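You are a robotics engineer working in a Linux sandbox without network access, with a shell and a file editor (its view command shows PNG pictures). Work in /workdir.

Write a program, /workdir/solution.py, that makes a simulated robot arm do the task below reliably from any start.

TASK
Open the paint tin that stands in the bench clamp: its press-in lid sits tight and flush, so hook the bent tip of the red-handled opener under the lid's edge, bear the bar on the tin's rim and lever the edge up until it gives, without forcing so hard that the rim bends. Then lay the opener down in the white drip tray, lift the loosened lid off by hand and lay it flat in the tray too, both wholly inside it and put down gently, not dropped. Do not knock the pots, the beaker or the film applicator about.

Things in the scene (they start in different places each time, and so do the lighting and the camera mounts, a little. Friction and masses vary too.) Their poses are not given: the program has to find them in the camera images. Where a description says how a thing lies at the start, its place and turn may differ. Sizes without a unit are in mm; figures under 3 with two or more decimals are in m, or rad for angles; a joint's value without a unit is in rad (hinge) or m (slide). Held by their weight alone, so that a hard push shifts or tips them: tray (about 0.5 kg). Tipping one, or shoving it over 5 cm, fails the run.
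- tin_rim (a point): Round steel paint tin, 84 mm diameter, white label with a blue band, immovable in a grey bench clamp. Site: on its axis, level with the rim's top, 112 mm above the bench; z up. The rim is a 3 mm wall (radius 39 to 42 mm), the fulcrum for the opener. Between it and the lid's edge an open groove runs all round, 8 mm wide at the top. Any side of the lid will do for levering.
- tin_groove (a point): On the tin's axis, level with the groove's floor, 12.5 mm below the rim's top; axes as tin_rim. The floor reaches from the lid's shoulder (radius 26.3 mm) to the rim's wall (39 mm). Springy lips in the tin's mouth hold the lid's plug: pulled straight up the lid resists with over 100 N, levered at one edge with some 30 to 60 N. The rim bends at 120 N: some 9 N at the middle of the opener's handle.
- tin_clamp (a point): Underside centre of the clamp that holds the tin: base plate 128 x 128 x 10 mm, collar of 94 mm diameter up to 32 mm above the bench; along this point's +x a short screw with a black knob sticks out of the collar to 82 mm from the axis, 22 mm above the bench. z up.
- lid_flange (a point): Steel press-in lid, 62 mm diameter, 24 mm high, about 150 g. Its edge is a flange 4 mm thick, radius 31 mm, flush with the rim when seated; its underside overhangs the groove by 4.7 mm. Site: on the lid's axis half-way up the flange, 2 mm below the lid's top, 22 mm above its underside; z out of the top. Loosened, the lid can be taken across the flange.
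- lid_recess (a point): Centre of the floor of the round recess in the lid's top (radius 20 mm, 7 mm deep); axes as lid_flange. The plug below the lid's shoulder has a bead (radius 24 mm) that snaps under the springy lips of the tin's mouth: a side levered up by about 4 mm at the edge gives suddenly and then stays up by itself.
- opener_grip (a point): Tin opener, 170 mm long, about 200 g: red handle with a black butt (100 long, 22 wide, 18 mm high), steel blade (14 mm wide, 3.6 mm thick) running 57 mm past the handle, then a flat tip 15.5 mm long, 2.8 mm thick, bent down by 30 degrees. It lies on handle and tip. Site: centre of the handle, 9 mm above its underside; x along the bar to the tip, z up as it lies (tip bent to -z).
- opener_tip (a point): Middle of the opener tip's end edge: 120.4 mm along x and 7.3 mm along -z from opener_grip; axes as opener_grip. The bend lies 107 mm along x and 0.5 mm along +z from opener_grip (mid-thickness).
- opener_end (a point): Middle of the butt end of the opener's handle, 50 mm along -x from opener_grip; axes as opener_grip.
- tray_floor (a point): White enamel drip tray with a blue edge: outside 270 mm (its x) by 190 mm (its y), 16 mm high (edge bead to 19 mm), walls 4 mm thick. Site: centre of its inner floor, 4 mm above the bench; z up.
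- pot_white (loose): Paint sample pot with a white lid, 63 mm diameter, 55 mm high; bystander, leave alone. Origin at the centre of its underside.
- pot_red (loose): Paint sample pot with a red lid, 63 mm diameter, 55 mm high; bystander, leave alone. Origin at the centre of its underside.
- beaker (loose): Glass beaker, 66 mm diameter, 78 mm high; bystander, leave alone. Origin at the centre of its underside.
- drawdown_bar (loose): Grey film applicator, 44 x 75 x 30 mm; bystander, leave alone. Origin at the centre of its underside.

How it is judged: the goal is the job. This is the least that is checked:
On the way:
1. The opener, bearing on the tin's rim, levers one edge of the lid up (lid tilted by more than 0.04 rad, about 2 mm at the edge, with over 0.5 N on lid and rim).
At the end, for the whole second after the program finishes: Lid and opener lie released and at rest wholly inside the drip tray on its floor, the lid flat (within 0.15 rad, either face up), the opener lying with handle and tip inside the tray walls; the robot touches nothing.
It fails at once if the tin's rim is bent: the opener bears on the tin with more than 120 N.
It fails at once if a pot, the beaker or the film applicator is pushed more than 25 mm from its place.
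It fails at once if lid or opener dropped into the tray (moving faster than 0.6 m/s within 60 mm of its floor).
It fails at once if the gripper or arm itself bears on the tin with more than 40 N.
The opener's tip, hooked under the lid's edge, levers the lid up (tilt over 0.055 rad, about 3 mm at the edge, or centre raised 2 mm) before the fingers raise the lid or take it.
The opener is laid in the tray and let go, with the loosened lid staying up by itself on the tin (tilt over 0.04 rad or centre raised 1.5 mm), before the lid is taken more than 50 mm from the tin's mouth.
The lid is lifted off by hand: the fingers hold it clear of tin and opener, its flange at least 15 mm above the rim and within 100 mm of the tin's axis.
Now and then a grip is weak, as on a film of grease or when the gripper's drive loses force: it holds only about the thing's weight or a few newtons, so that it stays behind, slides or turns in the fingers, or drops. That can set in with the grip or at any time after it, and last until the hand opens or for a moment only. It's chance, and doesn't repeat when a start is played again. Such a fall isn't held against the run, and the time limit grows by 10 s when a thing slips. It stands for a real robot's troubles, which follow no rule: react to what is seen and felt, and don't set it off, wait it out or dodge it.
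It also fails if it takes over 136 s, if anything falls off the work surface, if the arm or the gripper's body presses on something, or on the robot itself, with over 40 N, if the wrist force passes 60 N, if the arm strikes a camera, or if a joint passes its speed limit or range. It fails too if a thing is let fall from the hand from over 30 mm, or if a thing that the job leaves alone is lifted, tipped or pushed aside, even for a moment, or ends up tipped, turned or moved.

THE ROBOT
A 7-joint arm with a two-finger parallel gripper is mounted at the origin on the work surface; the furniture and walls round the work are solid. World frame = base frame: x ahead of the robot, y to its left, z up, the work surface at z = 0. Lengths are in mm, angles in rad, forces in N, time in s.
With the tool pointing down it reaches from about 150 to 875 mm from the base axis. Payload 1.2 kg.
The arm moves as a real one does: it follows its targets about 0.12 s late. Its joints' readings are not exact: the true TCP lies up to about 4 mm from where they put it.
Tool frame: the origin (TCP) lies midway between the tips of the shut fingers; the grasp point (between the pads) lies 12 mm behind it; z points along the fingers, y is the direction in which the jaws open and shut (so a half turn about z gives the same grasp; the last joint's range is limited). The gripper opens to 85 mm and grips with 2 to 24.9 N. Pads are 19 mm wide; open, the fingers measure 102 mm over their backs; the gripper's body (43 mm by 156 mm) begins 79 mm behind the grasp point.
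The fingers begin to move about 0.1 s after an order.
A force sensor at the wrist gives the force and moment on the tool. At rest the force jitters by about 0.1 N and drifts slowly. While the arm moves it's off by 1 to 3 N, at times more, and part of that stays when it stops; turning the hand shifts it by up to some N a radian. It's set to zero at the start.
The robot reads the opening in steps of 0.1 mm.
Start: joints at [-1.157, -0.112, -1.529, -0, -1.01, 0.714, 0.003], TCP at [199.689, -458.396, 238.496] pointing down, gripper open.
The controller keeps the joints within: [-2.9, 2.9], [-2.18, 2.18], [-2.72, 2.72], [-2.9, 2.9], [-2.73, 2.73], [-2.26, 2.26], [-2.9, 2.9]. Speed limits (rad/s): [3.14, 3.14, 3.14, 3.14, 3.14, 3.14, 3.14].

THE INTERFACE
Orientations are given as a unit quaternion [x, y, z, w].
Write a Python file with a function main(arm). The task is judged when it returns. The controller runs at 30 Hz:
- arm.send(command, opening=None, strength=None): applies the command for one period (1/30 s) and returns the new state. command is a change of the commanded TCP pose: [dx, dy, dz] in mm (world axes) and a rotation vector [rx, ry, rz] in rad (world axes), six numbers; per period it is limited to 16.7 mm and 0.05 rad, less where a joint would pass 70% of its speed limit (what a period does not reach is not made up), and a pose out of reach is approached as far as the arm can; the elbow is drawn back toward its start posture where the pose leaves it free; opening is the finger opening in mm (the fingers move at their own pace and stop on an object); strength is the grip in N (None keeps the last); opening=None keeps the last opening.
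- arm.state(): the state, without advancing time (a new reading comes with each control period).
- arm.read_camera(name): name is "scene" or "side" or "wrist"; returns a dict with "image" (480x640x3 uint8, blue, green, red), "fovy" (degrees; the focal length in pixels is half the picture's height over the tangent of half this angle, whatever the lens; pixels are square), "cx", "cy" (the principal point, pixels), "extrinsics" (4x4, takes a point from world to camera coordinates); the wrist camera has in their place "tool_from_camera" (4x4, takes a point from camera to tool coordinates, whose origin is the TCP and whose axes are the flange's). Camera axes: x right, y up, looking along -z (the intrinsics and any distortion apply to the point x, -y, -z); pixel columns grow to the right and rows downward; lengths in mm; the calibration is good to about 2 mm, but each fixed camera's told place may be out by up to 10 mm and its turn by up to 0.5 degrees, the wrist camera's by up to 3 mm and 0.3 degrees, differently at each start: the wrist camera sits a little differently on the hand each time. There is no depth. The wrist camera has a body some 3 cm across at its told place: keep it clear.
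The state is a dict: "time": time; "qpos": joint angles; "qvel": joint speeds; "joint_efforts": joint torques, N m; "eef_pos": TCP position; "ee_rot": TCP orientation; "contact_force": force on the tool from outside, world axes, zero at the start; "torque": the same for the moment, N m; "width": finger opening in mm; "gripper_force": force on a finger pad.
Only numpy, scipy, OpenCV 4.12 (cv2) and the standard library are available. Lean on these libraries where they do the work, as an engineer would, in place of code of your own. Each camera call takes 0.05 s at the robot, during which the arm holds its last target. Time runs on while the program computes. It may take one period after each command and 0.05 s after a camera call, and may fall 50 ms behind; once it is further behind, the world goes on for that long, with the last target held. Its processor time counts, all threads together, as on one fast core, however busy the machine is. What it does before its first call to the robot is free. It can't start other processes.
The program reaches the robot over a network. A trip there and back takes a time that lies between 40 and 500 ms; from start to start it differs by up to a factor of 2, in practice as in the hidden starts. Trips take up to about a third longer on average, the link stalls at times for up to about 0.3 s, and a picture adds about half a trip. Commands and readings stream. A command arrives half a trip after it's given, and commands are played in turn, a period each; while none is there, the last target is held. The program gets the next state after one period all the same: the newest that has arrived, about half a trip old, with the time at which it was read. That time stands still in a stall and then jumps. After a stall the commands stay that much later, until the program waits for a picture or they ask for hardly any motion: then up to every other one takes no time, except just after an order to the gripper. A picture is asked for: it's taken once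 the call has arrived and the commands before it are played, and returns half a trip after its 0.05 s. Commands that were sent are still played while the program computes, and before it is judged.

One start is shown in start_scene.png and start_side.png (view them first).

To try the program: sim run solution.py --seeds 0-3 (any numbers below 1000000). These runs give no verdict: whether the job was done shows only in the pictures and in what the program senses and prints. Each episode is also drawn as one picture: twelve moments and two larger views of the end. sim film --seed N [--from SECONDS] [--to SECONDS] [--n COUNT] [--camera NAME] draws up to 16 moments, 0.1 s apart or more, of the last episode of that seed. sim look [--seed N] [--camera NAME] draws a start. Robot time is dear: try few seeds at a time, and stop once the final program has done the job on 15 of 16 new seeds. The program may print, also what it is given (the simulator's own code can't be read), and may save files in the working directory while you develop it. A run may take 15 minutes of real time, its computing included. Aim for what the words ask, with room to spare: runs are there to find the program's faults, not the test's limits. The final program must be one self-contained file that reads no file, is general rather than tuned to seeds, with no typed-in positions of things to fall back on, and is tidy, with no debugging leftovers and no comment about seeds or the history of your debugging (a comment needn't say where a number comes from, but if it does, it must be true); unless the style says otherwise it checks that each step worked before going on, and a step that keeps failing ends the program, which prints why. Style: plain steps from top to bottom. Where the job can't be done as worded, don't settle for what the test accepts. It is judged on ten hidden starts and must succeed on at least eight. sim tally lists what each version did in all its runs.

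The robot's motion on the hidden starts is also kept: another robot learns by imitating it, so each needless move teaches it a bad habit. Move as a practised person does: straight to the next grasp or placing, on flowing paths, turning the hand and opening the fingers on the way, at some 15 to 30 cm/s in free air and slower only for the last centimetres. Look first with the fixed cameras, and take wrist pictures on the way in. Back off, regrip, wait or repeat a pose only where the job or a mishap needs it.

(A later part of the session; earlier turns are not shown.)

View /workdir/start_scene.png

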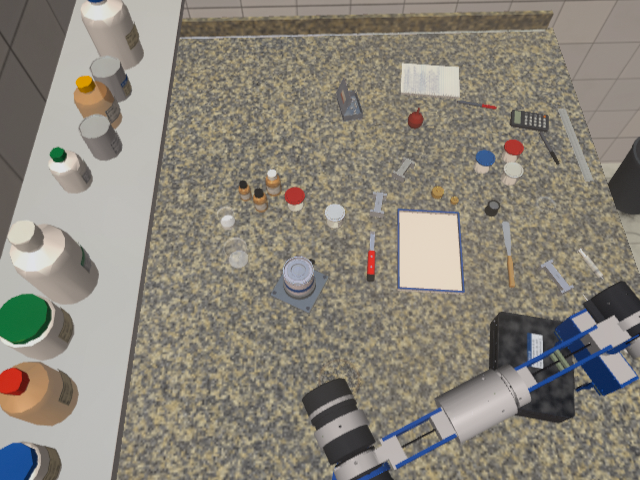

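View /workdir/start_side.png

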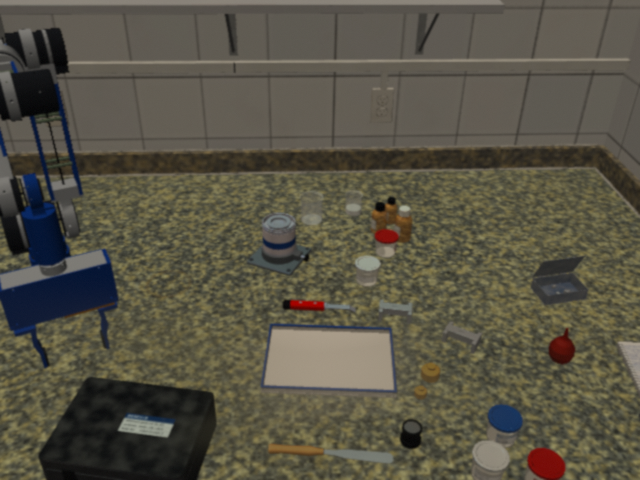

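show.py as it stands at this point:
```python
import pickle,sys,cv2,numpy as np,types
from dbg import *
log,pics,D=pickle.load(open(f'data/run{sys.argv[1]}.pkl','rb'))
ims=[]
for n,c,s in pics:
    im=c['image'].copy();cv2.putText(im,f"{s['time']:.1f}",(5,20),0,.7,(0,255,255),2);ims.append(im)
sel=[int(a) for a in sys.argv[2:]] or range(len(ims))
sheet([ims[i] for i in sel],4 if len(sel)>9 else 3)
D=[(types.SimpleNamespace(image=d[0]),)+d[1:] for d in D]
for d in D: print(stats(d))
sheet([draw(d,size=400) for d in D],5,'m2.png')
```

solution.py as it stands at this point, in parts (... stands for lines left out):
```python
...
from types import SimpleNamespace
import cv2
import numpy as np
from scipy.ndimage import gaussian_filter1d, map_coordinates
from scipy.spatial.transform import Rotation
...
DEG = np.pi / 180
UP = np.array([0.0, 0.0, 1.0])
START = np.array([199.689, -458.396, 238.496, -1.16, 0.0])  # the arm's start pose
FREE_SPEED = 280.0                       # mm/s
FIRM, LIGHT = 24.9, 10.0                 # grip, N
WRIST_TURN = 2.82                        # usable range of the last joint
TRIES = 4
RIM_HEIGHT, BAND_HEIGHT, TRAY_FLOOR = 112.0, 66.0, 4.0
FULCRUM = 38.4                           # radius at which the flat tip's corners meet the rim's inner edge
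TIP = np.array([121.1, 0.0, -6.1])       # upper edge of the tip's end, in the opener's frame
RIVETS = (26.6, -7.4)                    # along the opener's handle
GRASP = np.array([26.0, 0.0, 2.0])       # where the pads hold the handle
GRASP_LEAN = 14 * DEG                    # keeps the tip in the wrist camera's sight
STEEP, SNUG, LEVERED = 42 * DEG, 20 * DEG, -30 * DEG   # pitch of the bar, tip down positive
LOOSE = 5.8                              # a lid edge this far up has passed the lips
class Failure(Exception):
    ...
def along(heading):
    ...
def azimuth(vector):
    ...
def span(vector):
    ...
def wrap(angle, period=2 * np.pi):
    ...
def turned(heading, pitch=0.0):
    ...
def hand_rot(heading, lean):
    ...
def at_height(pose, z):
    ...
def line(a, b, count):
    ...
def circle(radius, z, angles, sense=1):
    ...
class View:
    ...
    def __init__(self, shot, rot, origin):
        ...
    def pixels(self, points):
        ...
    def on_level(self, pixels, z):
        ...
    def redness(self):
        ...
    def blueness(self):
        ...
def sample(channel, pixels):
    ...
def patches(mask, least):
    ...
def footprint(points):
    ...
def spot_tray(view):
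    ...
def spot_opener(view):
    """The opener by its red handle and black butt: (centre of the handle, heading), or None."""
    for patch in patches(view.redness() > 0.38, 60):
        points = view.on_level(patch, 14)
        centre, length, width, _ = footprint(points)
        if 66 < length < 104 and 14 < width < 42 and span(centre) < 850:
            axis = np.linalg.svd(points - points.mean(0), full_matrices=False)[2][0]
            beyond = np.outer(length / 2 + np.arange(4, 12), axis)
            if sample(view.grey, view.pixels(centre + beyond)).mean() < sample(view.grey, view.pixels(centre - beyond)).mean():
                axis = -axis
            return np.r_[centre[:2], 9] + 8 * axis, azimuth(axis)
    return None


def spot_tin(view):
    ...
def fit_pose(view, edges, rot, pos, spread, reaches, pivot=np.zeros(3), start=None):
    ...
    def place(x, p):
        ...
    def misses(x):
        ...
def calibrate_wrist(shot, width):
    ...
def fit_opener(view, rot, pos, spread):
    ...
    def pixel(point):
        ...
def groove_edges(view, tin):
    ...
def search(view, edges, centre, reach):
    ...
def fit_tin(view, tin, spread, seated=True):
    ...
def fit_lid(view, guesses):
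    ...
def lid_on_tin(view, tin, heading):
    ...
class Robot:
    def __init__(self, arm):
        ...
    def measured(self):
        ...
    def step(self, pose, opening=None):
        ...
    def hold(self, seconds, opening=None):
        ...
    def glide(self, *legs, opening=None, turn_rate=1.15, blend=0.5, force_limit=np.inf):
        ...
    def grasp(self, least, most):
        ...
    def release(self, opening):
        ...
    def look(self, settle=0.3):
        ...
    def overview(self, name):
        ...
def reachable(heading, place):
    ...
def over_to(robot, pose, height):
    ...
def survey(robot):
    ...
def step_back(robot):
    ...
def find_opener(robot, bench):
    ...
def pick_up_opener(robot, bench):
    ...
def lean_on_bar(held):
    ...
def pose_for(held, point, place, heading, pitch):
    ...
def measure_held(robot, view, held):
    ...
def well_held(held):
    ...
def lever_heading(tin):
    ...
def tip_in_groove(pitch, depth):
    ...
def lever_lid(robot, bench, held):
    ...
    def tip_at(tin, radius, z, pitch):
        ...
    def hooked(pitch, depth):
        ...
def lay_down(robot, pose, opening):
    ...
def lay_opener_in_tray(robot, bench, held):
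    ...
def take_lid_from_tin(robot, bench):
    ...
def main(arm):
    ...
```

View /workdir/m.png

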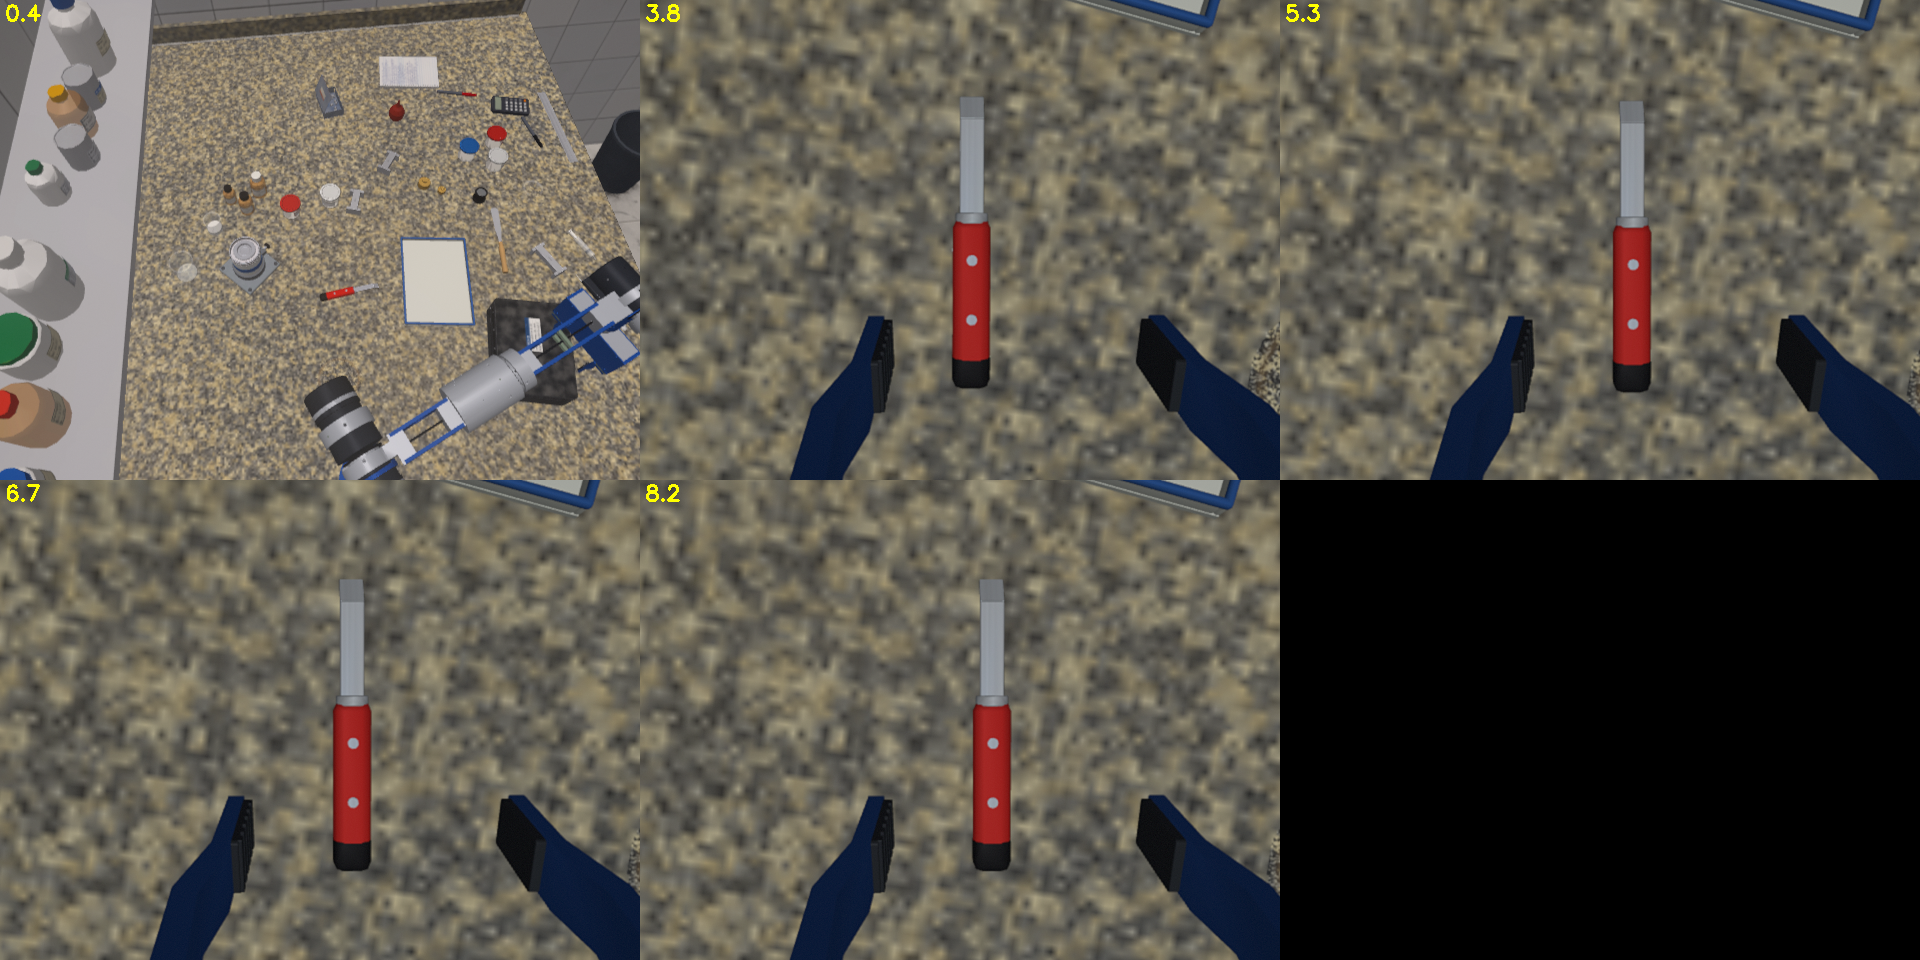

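```bash
cd /workdir; sed -i 's/np.r_\[centre\[:2\], 9\] + 8 \* axis/np.r_[centre[:2], 9] - 8 * axis/' solution.py; python3 mk.py; sim run dev.py --seeds 0; python3 show.py 5 >/dev/null
```

View /workdir/m.png

```text
seed 0: ran (34.33 s, 0.05 s of it while the program computed)
  peaks (forces smoothed over 0.04 s; joint_speed as a share of its limit): {'wrist_N': 4.39, 'joint_speed': 0.37}
  printed:
      [3.8] calibrate_wrist [-3.3   1.61  1.21]
      [3.8] fit_opener (np.float64(1.0), array([-0.07, -0.1 ,  0.06]))
      [9.2] fit_tin 0.93 [ 0.3   0.22 -1.26] r 656.6 z 110.8
      [9.2] fit_opener (np.float64(1.0), array([-0.09, -0.08, -0.87]))
      [9.2] measure_held 1.3 lean 14.2 pads [26.08  0.01  3.51]
      [11.4] fit_tin 0.99 [-0.69  2.54  0.22] r 655.9 z 111.0
      [11.4] fit_opener (np.float64(0.81), array([ 0.09, -0.02, -0.32]))
      [11.4] measure_held 0.3 lean 14.1 pads [25.99  0.06  3.82]
      [15.8] fit_tin 0.86 [-0.29  1.2   0.19] r 656.3 z 111.0
      [15.8] lid_on_tin 0.93 lift 7.5 [1.92 1.13 3.47] [0.12 0.04 0.99]
    lid edge levered up by 7.5 mm
    True [11.66  0.58  0.06] -0.07073783569100926
    True
      [23.8] fit_tin 1.00 [ 0.12  0.22 -0.9 ] r 656.0 z 109.9
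      [23.8] lid_on_tin 1.00 lift 2.7 [ 1.12  0.59 -0.41] [0.1  0.03 0.99]
    lid [-1.48  1.75 -0.9 ] 1.0 [ 0.8   0.98 -0.41] 2.743807100027496 1.0 [0.1  0.03 0.99]
    -0.9054734257944972 60.762
    saved run 5
seed 0 drawn, picture: /workdir/pics/film_9_0.png
1 run
```

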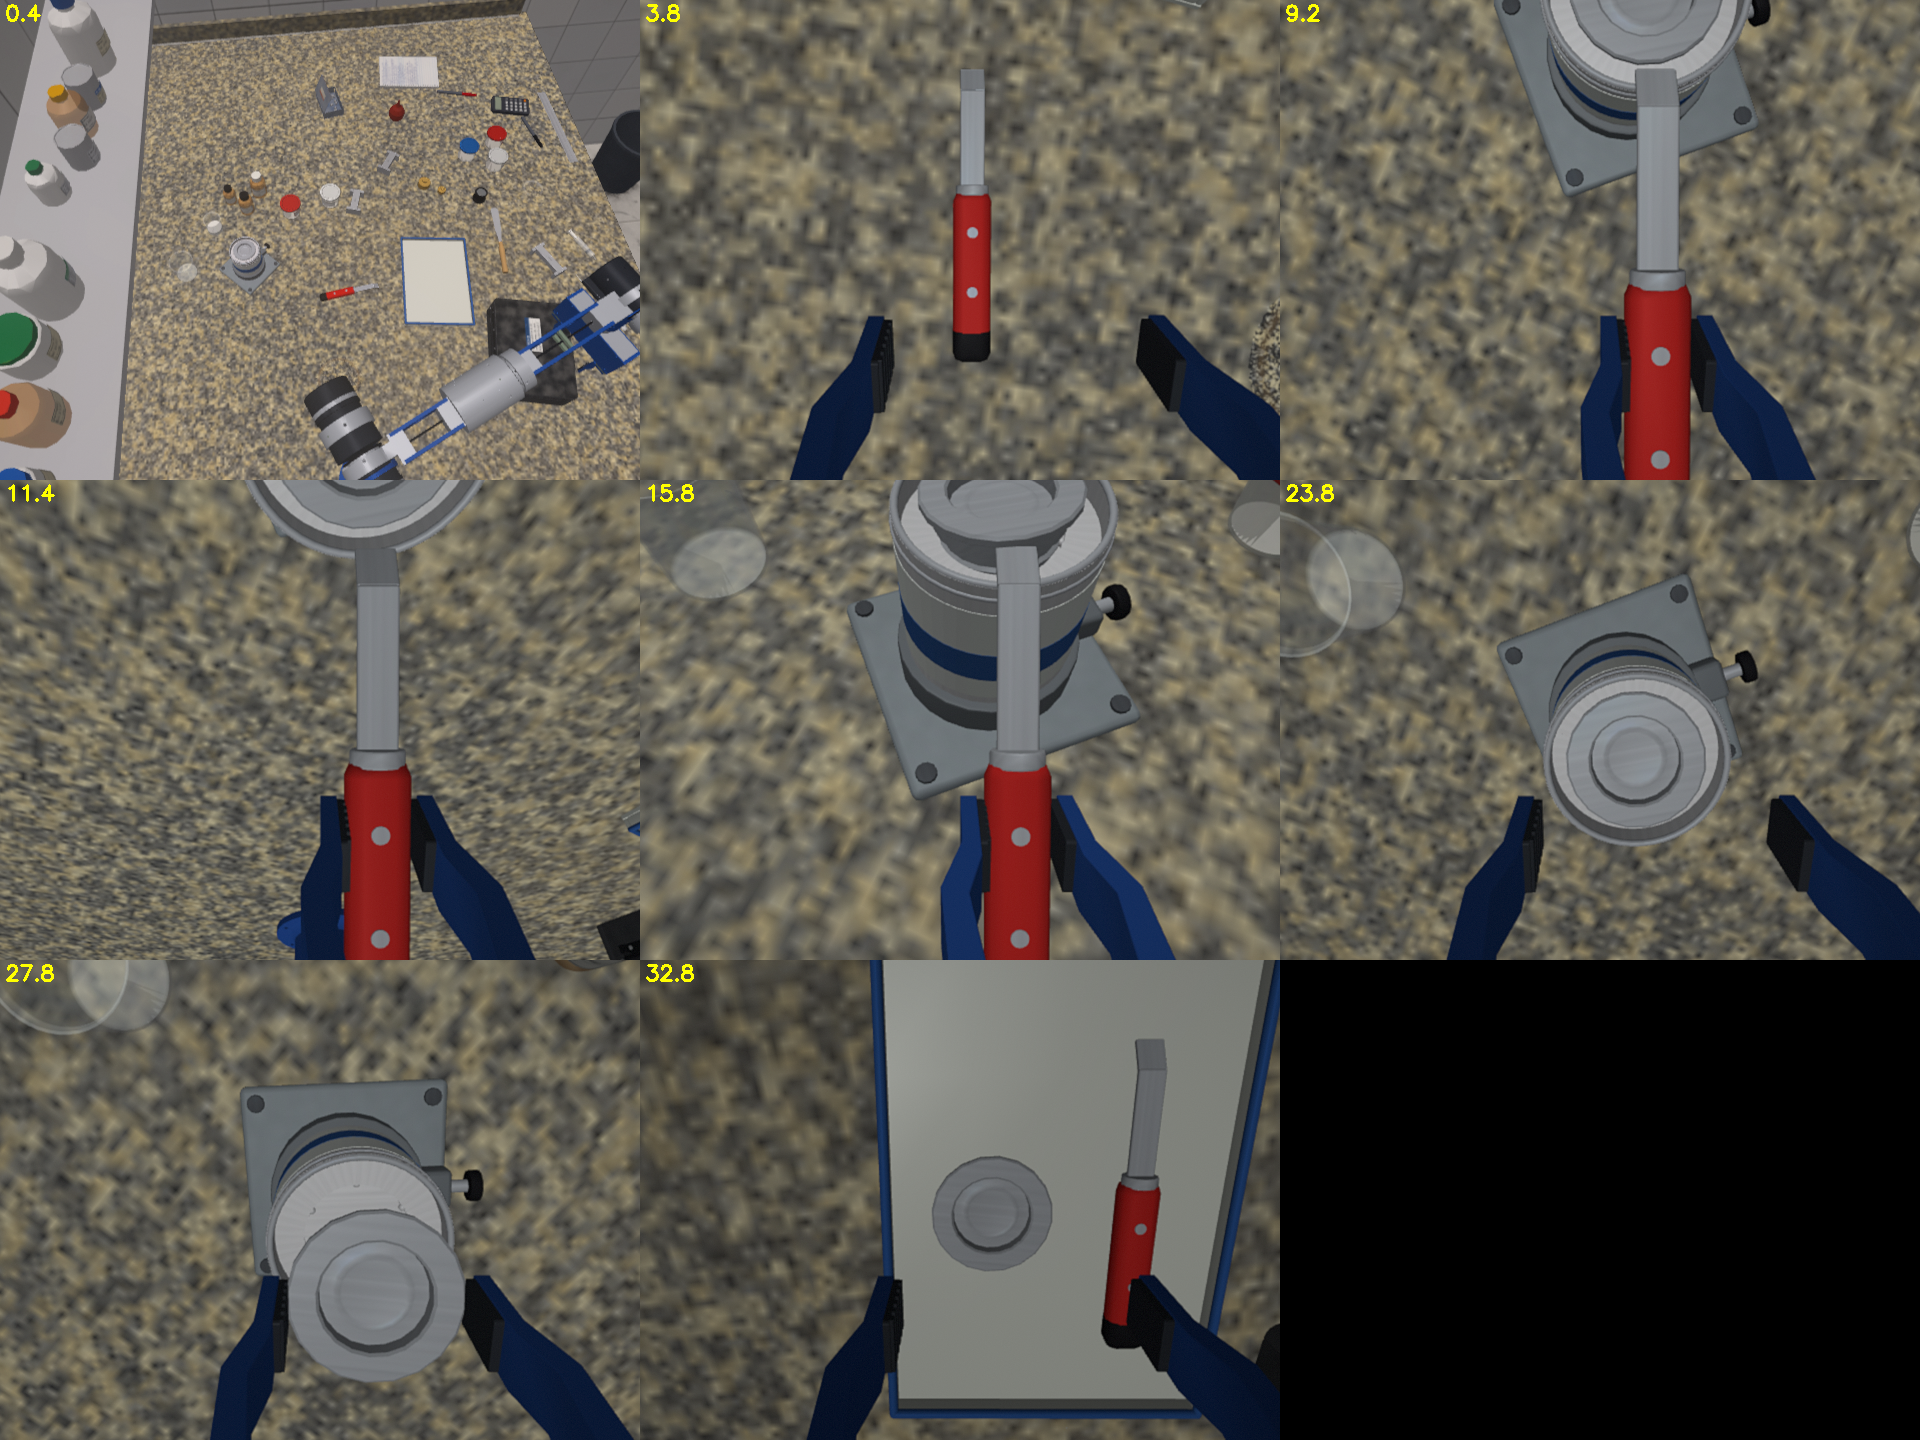

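```bash
cd /workdir; cat > tr.py <<'E'
import pickle,sys,numpy as np
from scipy.spatial.transform import Rotation
np.set_printoptions(precision=1,suppress=True,linewidth=160)
log,pics,D=pickle.load(open(f'data/run{sys.argv[1]}.pkl','rb'))
a,b=float(sys.argv[2]),float(sys.argv[3])
for l in log[::int(sys.argv[4]) if len(sys.argv)>4 else 4]:
    s=l[0]
    if a<s['time']<b: print(f"{s['time']:.2f}",s['eef_pos'],round(np.degrees(np.arcsin(-Rotation.from_quat(s['ee_rot']).as_matrix()[2,0]))),s['contact_force'],np.round(s['torque']*100),f"w{s['width']:.1f} g{s['gripper_force']:.0f}")
E
python3 tr.py 5 11.5 32 5
```

View /workdir/m2.png

```text
11.57 [508.2 220.1 182.7] -28 [-2.1 -1.3 -1.7] [ 14. -33.  -2.] w21.8 g25
11.78 [507.5 221.5 182.8] -28 [-1.9 -1.4 -1.5] [ 13. -31.  -1.] w21.8 g25
11.92 [507.1 222.1 182.8] -28 [-1.7 -1.4 -1.6] [ 13. -32.  -2.] w21.8 g25
12.05 [506.9 222.6 182.8] -28 [-2.1 -1.3 -1.9] [ 14. -32.  -1.] w21.8 g25
12.24 [507.3 221.9 179.8] -28 [-2.  -1.  -1.7] [ 13. -31.  -2.] w21.8 g25
12.42 [508.8 221.  174.8] -28 [-2.6 -0.9 -1.8] [ 13. -31.  -2.] w21.8 g25
12.60 [510.3 220.3 168.2] -28 [-1.4 -0.6 -1.2] [ 14. -34.  -2.] w21.8 g25
12.78 [508.3 218.1 161. ] -25 [-1.7 -0.7 -1.8] [ 19. -36.  -1.] w21.8 g25
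12.94 [505.1 216.5 156.3] -20 [-1.5 -1.2 -1.4] [ 14. -33.  -2.] w21.8 g25
13.07 [502.6 215.5 151.9] -17 [-1.  -0.8 -1.4] [ 13. -31.  -1.] w21.8 g25
13.26 [499.7 214.6 145.5] -12 [-1.4 -0.8 -1.3] [ 12. -29.  -2.] w21.8 g25
13.44 [497.3 213.9 138.9] -7 [-1.7 -0.3 -0.8] [ 12. -26.  -2.] w21.8 g25
13.60 [495.5 213.2 133.3] -3 [-1.3 -0.8 -1.4] [ 10. -26.  -1.] w21.8 g25
13.78 [494.1 212.6 127.3] 1 [-1.  -0.9 -0.8] [ 10. -24.  -2.] w21.8 g25
13.93 [493.1 212.2 122. ] 5 [-1.  -1.2 -1. ] [  9. -21.  -1.] w21.8 g25
14.10 [492.1 211.9 115.9] 9 [-1.3 -0.5 -0.3] [  8. -19.  -0.] w21.8 g25
14.27 [491.8 211.8 110.5] 13 [-1.3 -1.3 -1. ] [  5. -12.  -1.] w21.8 g25
14.43 [492.  211.9 104.8] 17 [-1.  -0.8 -1.3] [ 3. -9. -2.] w21.8 g25
14.51 [492.2 212.  101.8] 20 [-0.7 -0.4 -0.2] [ 3. -9. -2.] w21.8 g25
14.69 [493.1 212.3  95.3] 24 [-0.5 -0.5 -0.8] [  5. -11.  -0.] w21.8 g25
14.91 [494.8 213.1  87.7] 30 [-0.9 -0.9 -0.8] [  5. -11.  -1.] w21.8 g25
15.08 [496.7 213.9  81.6] 34 [-1.4 -0.1  0.3] [ 4. -8. -0.] w21.8 g25
15.25 [499.  214.9  75.9] 39 [-1.5 -0.6  0.5] [ 5. -6.  0.] w21.8 g25
16.02 [502.5 216.5  68.4] 44 [-2.7 -1.4  0.4] [-0.  8. -2.] w21.8 g25
16.18 [502.6 216.5  68.4] 44 [-2.9 -1.5  0.5] [-2. 10. -3.] w21.8 g25
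16.29 [502.6 216.4  68.4] 44 [-3.  -1.6  0.4] [-2. 11. -3.] w21.8 g25
16.52 [501.  215.7  69.4] 43 [-1.1 -0.4  1.1] [  8. -14.  -4.] w21.8 g25
16.63 [497.6 214.5  71.5] 42 [-1.1 -0.8  0. ] [ 4. -5. -3.] w21.8 g25
16.84 [490.4 212.   76.7] 38 [-0.5 -0.8 -0.8] [-1.  2. -3.] w21.8 g25
17.00 [478.7 207.3  85.2] 33 [-2.  -1.4 -3.1] [-22.  54.  -3.] w21.8 g25
17.12 [471.5 204.4  94.9] 30 [-2.  -0.9 -1.7] [-20.  47.  -3.] w21.8 g25
17.32 [468.9 203.5 102.9] 28 [-2.  -1.1 -3.3] [-19.  46.  -2.] w21.8 g25
17.51 [468.3 200.5 104. ] 28 [-2.1 -0.  -3.9] [-9. 50.  4.] w21.8 g25
17.66 [470.3 176.4 108.6] 27 [-2.4  0.6 -2.8] [-13.  46.   0.] w21.8 g25
17.85 [472.4 126.6 116.9] 26 [-1.4 -0.3 -3.5] [-13.  45.  -2.] w21.8 g25
18.01 [473.9  82.8 124. ] 25 [-2.5 -0.5 -3.3] [-12.  43.  -2.] w21.8 g25
18.18 [476.1  36.  130.1] 24 [-2.1 -1.3 -3.3] [-8. 40. -2.] w21.8 g25
18.29 [476.9   2.2 128.3] 23 [-1.1 -1.3 -2.1] [-9. 38. -3.] w21.8 g25
18.49 [477.  -54.3 116.4] 21 [-2.1 -1.1 -2.9] [-8. 40. -3.] w21.8 g25
18.68 [ 478.  -103.8  104.5] 20 [-1.3 -1.2 -3. ] [-7. 37. -4.] w21.8 g25
18.82 [ 479.3 -130.8   97. ] 19 [-2.1  1.2 -3. ] [-3. 40. -3.] w21.8 g25
18.99 [ 480.4 -179.1   86.1] 18 [-2.  -1.9 -3.3] [-6. 38. -4.] w21.8 g25
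19.18 [ 481.3 -232.1   73.6] 16 [-2.7 -0.8 -1.9] [ 2. 33. -2.] w21.8 g25
19.33 [ 482.6 -271.7   63.5] 15 [-2.1 -1.2 -3.7] [ 1. 28. -2.] w21.8 g25
19.47 [ 483.2 -298.3   51.5] 15 [-2.2 -1.5 -2.6] [-6. 26. -4.] w21.8 g25
19.67 [ 485.3 -309.8   29.9] 14 [-1.5 -0.4 -3.2] [-1. 24. -2.] w21.8 g25
19.85 [ 484.9 -308.3   15.9] 14 [-2.1 -0.7 -3.4] [ 4. 31. -2.] w21.8 g25
19.98 [ 485.1 -307.6   11.8] 14 [-1.8 -0.7 -2.7] [ 3. 28. -2.] w21.8 g25
20.18 [ 485.4 -306.9   10.5] 14 [-1.6 -0.3 -2.6] [ 3. 28. -2.] w21.8 g25
20.26 [ 485.5 -306.9   10.4] 14 [-1.5 -0.2 -2.5] [ 3. 28. -2.] w21.8 g25
20.50 [ 485.8 -306.8   10.5] 14 [-1.5 -0.7 -0.5] [ 1. 17. -2.] w39.3 g0
20.67 [ 484.9 -305.9   10.2] 14 [-1.3 -0.4 -0.6] [ 1. 17. -2.] w49.0 g0
20.84 [ 482.7 -302.    18. ] 14 [-1.8 -0.9 -0.8] [-2. 19. -3.] w71.3 g0
21.02 [ 489.2 -284.3   43.7] 14 [-2.1 -0.9 -0.2] [-3. 18. -3.] w77.9 g0
21.14 [ 495.5 -256.7   58.5] 13 [-1.7  0.2 -0. ] [-0. 17. -1.] w78.0 g0
21.27 [ 502.5 -222.7   72. ] 12 [-1.6  0.   0. ] [ 0. 16. -2.] w78.0 g0
21.52 [ 516.2 -158.1   96.1] 11 [-2.6 -1.  -0.4] [-2. 15. -2.] w78.0 g0
21.66 [ 523.7 -120.7  110.2] 10 [-2.2  0.1 -0.8] [-1. 15. -2.] w78.0 g0
21.82 [532.5 -77.3 128.3] 9 [-0.7 -0.9 -0.5] [-3. 14. -2.] w78.0 g0
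21.99 [541.3 -34.1 144.1] 8 [-2.1 -1.2  0.6] [-2. 13. -2.] w78.0 g0
22.15 [549.7   7.4 152.4] 7 [-2.  -0.8 -0.7] [-4. 12. -2.] w78.0 g0
22.30 [557.   47.2 154.8] 6 [-1.7 -0.3 -0.3] [-5. 10. -2.] w78.0 g0
22.50 [568.2 101.1 156.9] 4 [-2.6 -1.1  0.5] [-3. 11. -2.] w78.0 g0
22.68 [575.2 129.2 157.5] 3 [-1.3 -7.8 -0.3] [-56.   0.  -9.] w78.0 g0
22.80 [581.4 162.6 158.9] 2 [-2.2 -1.8 -0.7] [-9.  8. -3.] w78.0 g0
23.00 [591.9 218.5 160.9] 1 [-3.2 -1.2 -0.1] [-4.  8. -2.] w78.0 g0
23.18 [599.2 255.3 161.9] 1 [-3.1 -0.3 -0.3] [ 1.  8. -2.] w78.0 g0
23.95 [602.7 260.7 160.8] 0 [-2.  -1.4 -0.1] [-4.  7. -2.] w78.0 g0
24.06 [602.7 260.6 160.8] 0 [-2.2 -1.4 -0.2] [-3.  7. -2.] w78.0 g0
24.28 [602.7 260.6 160.8] 0 [-2.1 -1.2 -0.1] [-4.  7. -3.] w75.9 g0
24.47 [602.8 260.6 160.6] 0 [-2.3 -1.5  0.1] [-4.  8. -3.] w72.0 g0
24.62 [603.4 260.9 160.2] 0 [-2.  -1.3  0.6] [-4.  8. -3.] w72.0 g0
24.75 [604.9 261.6 153.3] 0 [-2.8 -1.7 -0. ] [-3.  8. -3.] w72.0 g0
24.96 [604.5 262.  130.6] 0 [-2.4 -1.3 -0.4] [-5.  8.  2.] w72.0 g0
25.12 [604.3 262.6 119.7] 0 [-2.3 -2.1 -0.2] [-5.  7. -2.] w72.0 g0
25.29 [603.2 262.9 113.1] 0 [-2.1 -1.9  0.2] [-5.  8. -2.] w72.0 g0
25.46 [602.5 263.4 111.1] 0 [-2.4 -1.7 -0.1] [-6.  7. -3.] w72.0 g0
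25.62 [601.6 264.2 110.9] 0 [-1.8 -2.9  0.4] [-28.  -2.  -2.] w60.9 g25
25.78 [601.6 264.2 110.9] 0 [-2.3 -1.1  0.8] [ 4. 13. -3.] w60.8 g25
25.78 [601.6 264.2 110.9] 0 [-2.3 -1.1  0.8] [ 4. 13. -3.] w60.8 g25
26.10 [601.6 264.2 110.8] 0 [-2.6 -2.   2. ] [-8. 13. -3.] w60.8 g25
26.30 [601.6 264.1 110.8] 0 [-2.7 -1.6  2.3] [-2. 19. -3.] w60.9 g25
26.39 [601.6 264.1 110.7] 0 [-2.6 -1.3  2.6] [ 3. 16. -3.] w60.9 g25
26.63 [601.5 264.1 111. ] 0 [-1.1  0.1 -2.9] [ 29. -17.  -1.] w60.8 g26
26.79 [599.5 261.9 116.4] -1 [-2.9 -1.8 -2.3] [-6.  7. -2.] w60.8 g26
26.92 [599.7 260.8 127.4] -1 [-2.4 -1.5 -2.2] [-6.  8. -3.] w60.8 g26
27.12 [603.7 261.2 151.6] 0 [-2.  -1.8 -1.5] [-5.  8. -3.] w60.8 g26
27.85 [600.9 265.6 160.3] 0 [-2.6 -1.9 -1.6] [-5.  8. -3.] w60.8 g26
28.01 [600.6 266.3 160.3] 0 [-2.3 -2.2 -1.6] [-6.  8. -3.] w60.8 g26
28.20 [601.2 265.1 160.3] 0 [-2.4 -1.8 -1.9] [-6.  7. -3.] w60.8 g26
28.37 [601.9 263.3 160.8] 0 [-2.4 -1.7 -1.8] [-5.  8. -2.] w60.8 g26
28.42 [602.6 262.4 162.1] 0 [-2.9 -1.1 -1.1] [ 1.  8. -3.] w60.8 g26
28.72 [592.  210.5 162.4] 0 [-1.9 -1.1 -1.9] [-6.  5. -2.] w60.8 g26
28.87 [592.3 195.6 162.2] 0 [-2.4 -2.3 -1.5] [-13.   5.  -2.] w60.8 g26
29.06 [582.3 174.3 160.4] 0 [-2.  -1.2 -0.7] [-7.  8. -3.] w60.8 g26
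29.19 [576.2 138.  160.7] 0 [-2.1 -2.4 -1.1] [-3.  5. -2.] w60.8 g26
29.34 [568.4  96.8 158.5] 0 [-2.2 -0.5 -0.7] [-3.  8. -2.] w60.8 g26
29.50 [560.1  53.6 150.8] 0 [-2.9  0.3 -1.2] [-3.  8. -2.] w60.8 g26
29.72 [548.5  -4.4 135.7] 0 [-2.2 -0.8 -2.4] [-2.  7. -2.] w60.8 g26
29.88 [539.4 -46.4 124.3] 0 [-1.7 -0.3 -2.4] [-1.  8. -2.] w60.8 g26
30.02 [531.9 -84.  114.4] 0 [-2.  -0.7 -2.4] [-2.  6. -2.] w60.8 g26
30.15 [ 525.2 -119.5  107. ] 0 [-2.9 -0.9 -1. ] [-1.  7. -1.] w60.8 g26
30.39 [ 512.7 -183.4   90.4] 0 [-1.  -0.2 -1.9] [-1.  6. -1.] w60.8 g26
30.54 [ 505.2 -219.7   77.2] 0 [-1.9 -1.5 -0.7] [-7.  7. -2.] w60.8 g26
30.71 [ 502.3 -231.2   55.6] 0 [-2.6 -0.9 -1.6] [-8.  9. -1.] w60.8 g26
30.89 [ 502.6 -229.1   37.2] 0 [-2.2 -0.6 -1.7] [-3.  6. -1.] w60.8 g26
31.05 [ 503.1 -228.9   31.3] 0 [-1.8 -0.3 -1.9] [-0.  6. -1.] w60.8 g26
31.20 [ 503.2 -229.2   30. ] 0 [-1.6 -0.3 -1.4] [-0.  6. -1.] w60.8 g26
31.39 [ 503.3 -230.    30.2] 0 [-1.8 -0.4  0.4] [-1.  5. -2.] w75.8 g0
31.55 [ 502.6 -230.7   30.1] 0 [-1.7 -0.5  0.2] [-1.  6. -1.] w78.0 g0
31.72 [ 499.6 -229.8   31.1] 0 [-2.   0.1 -0.9] [-0.  6. -1.] w78.0 g0
31.81 [ 497.3 -229.1   39.7] -1 [-1.9 -0.1 -0.4] [ 0.  9. -2.] w78.0 g0
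```

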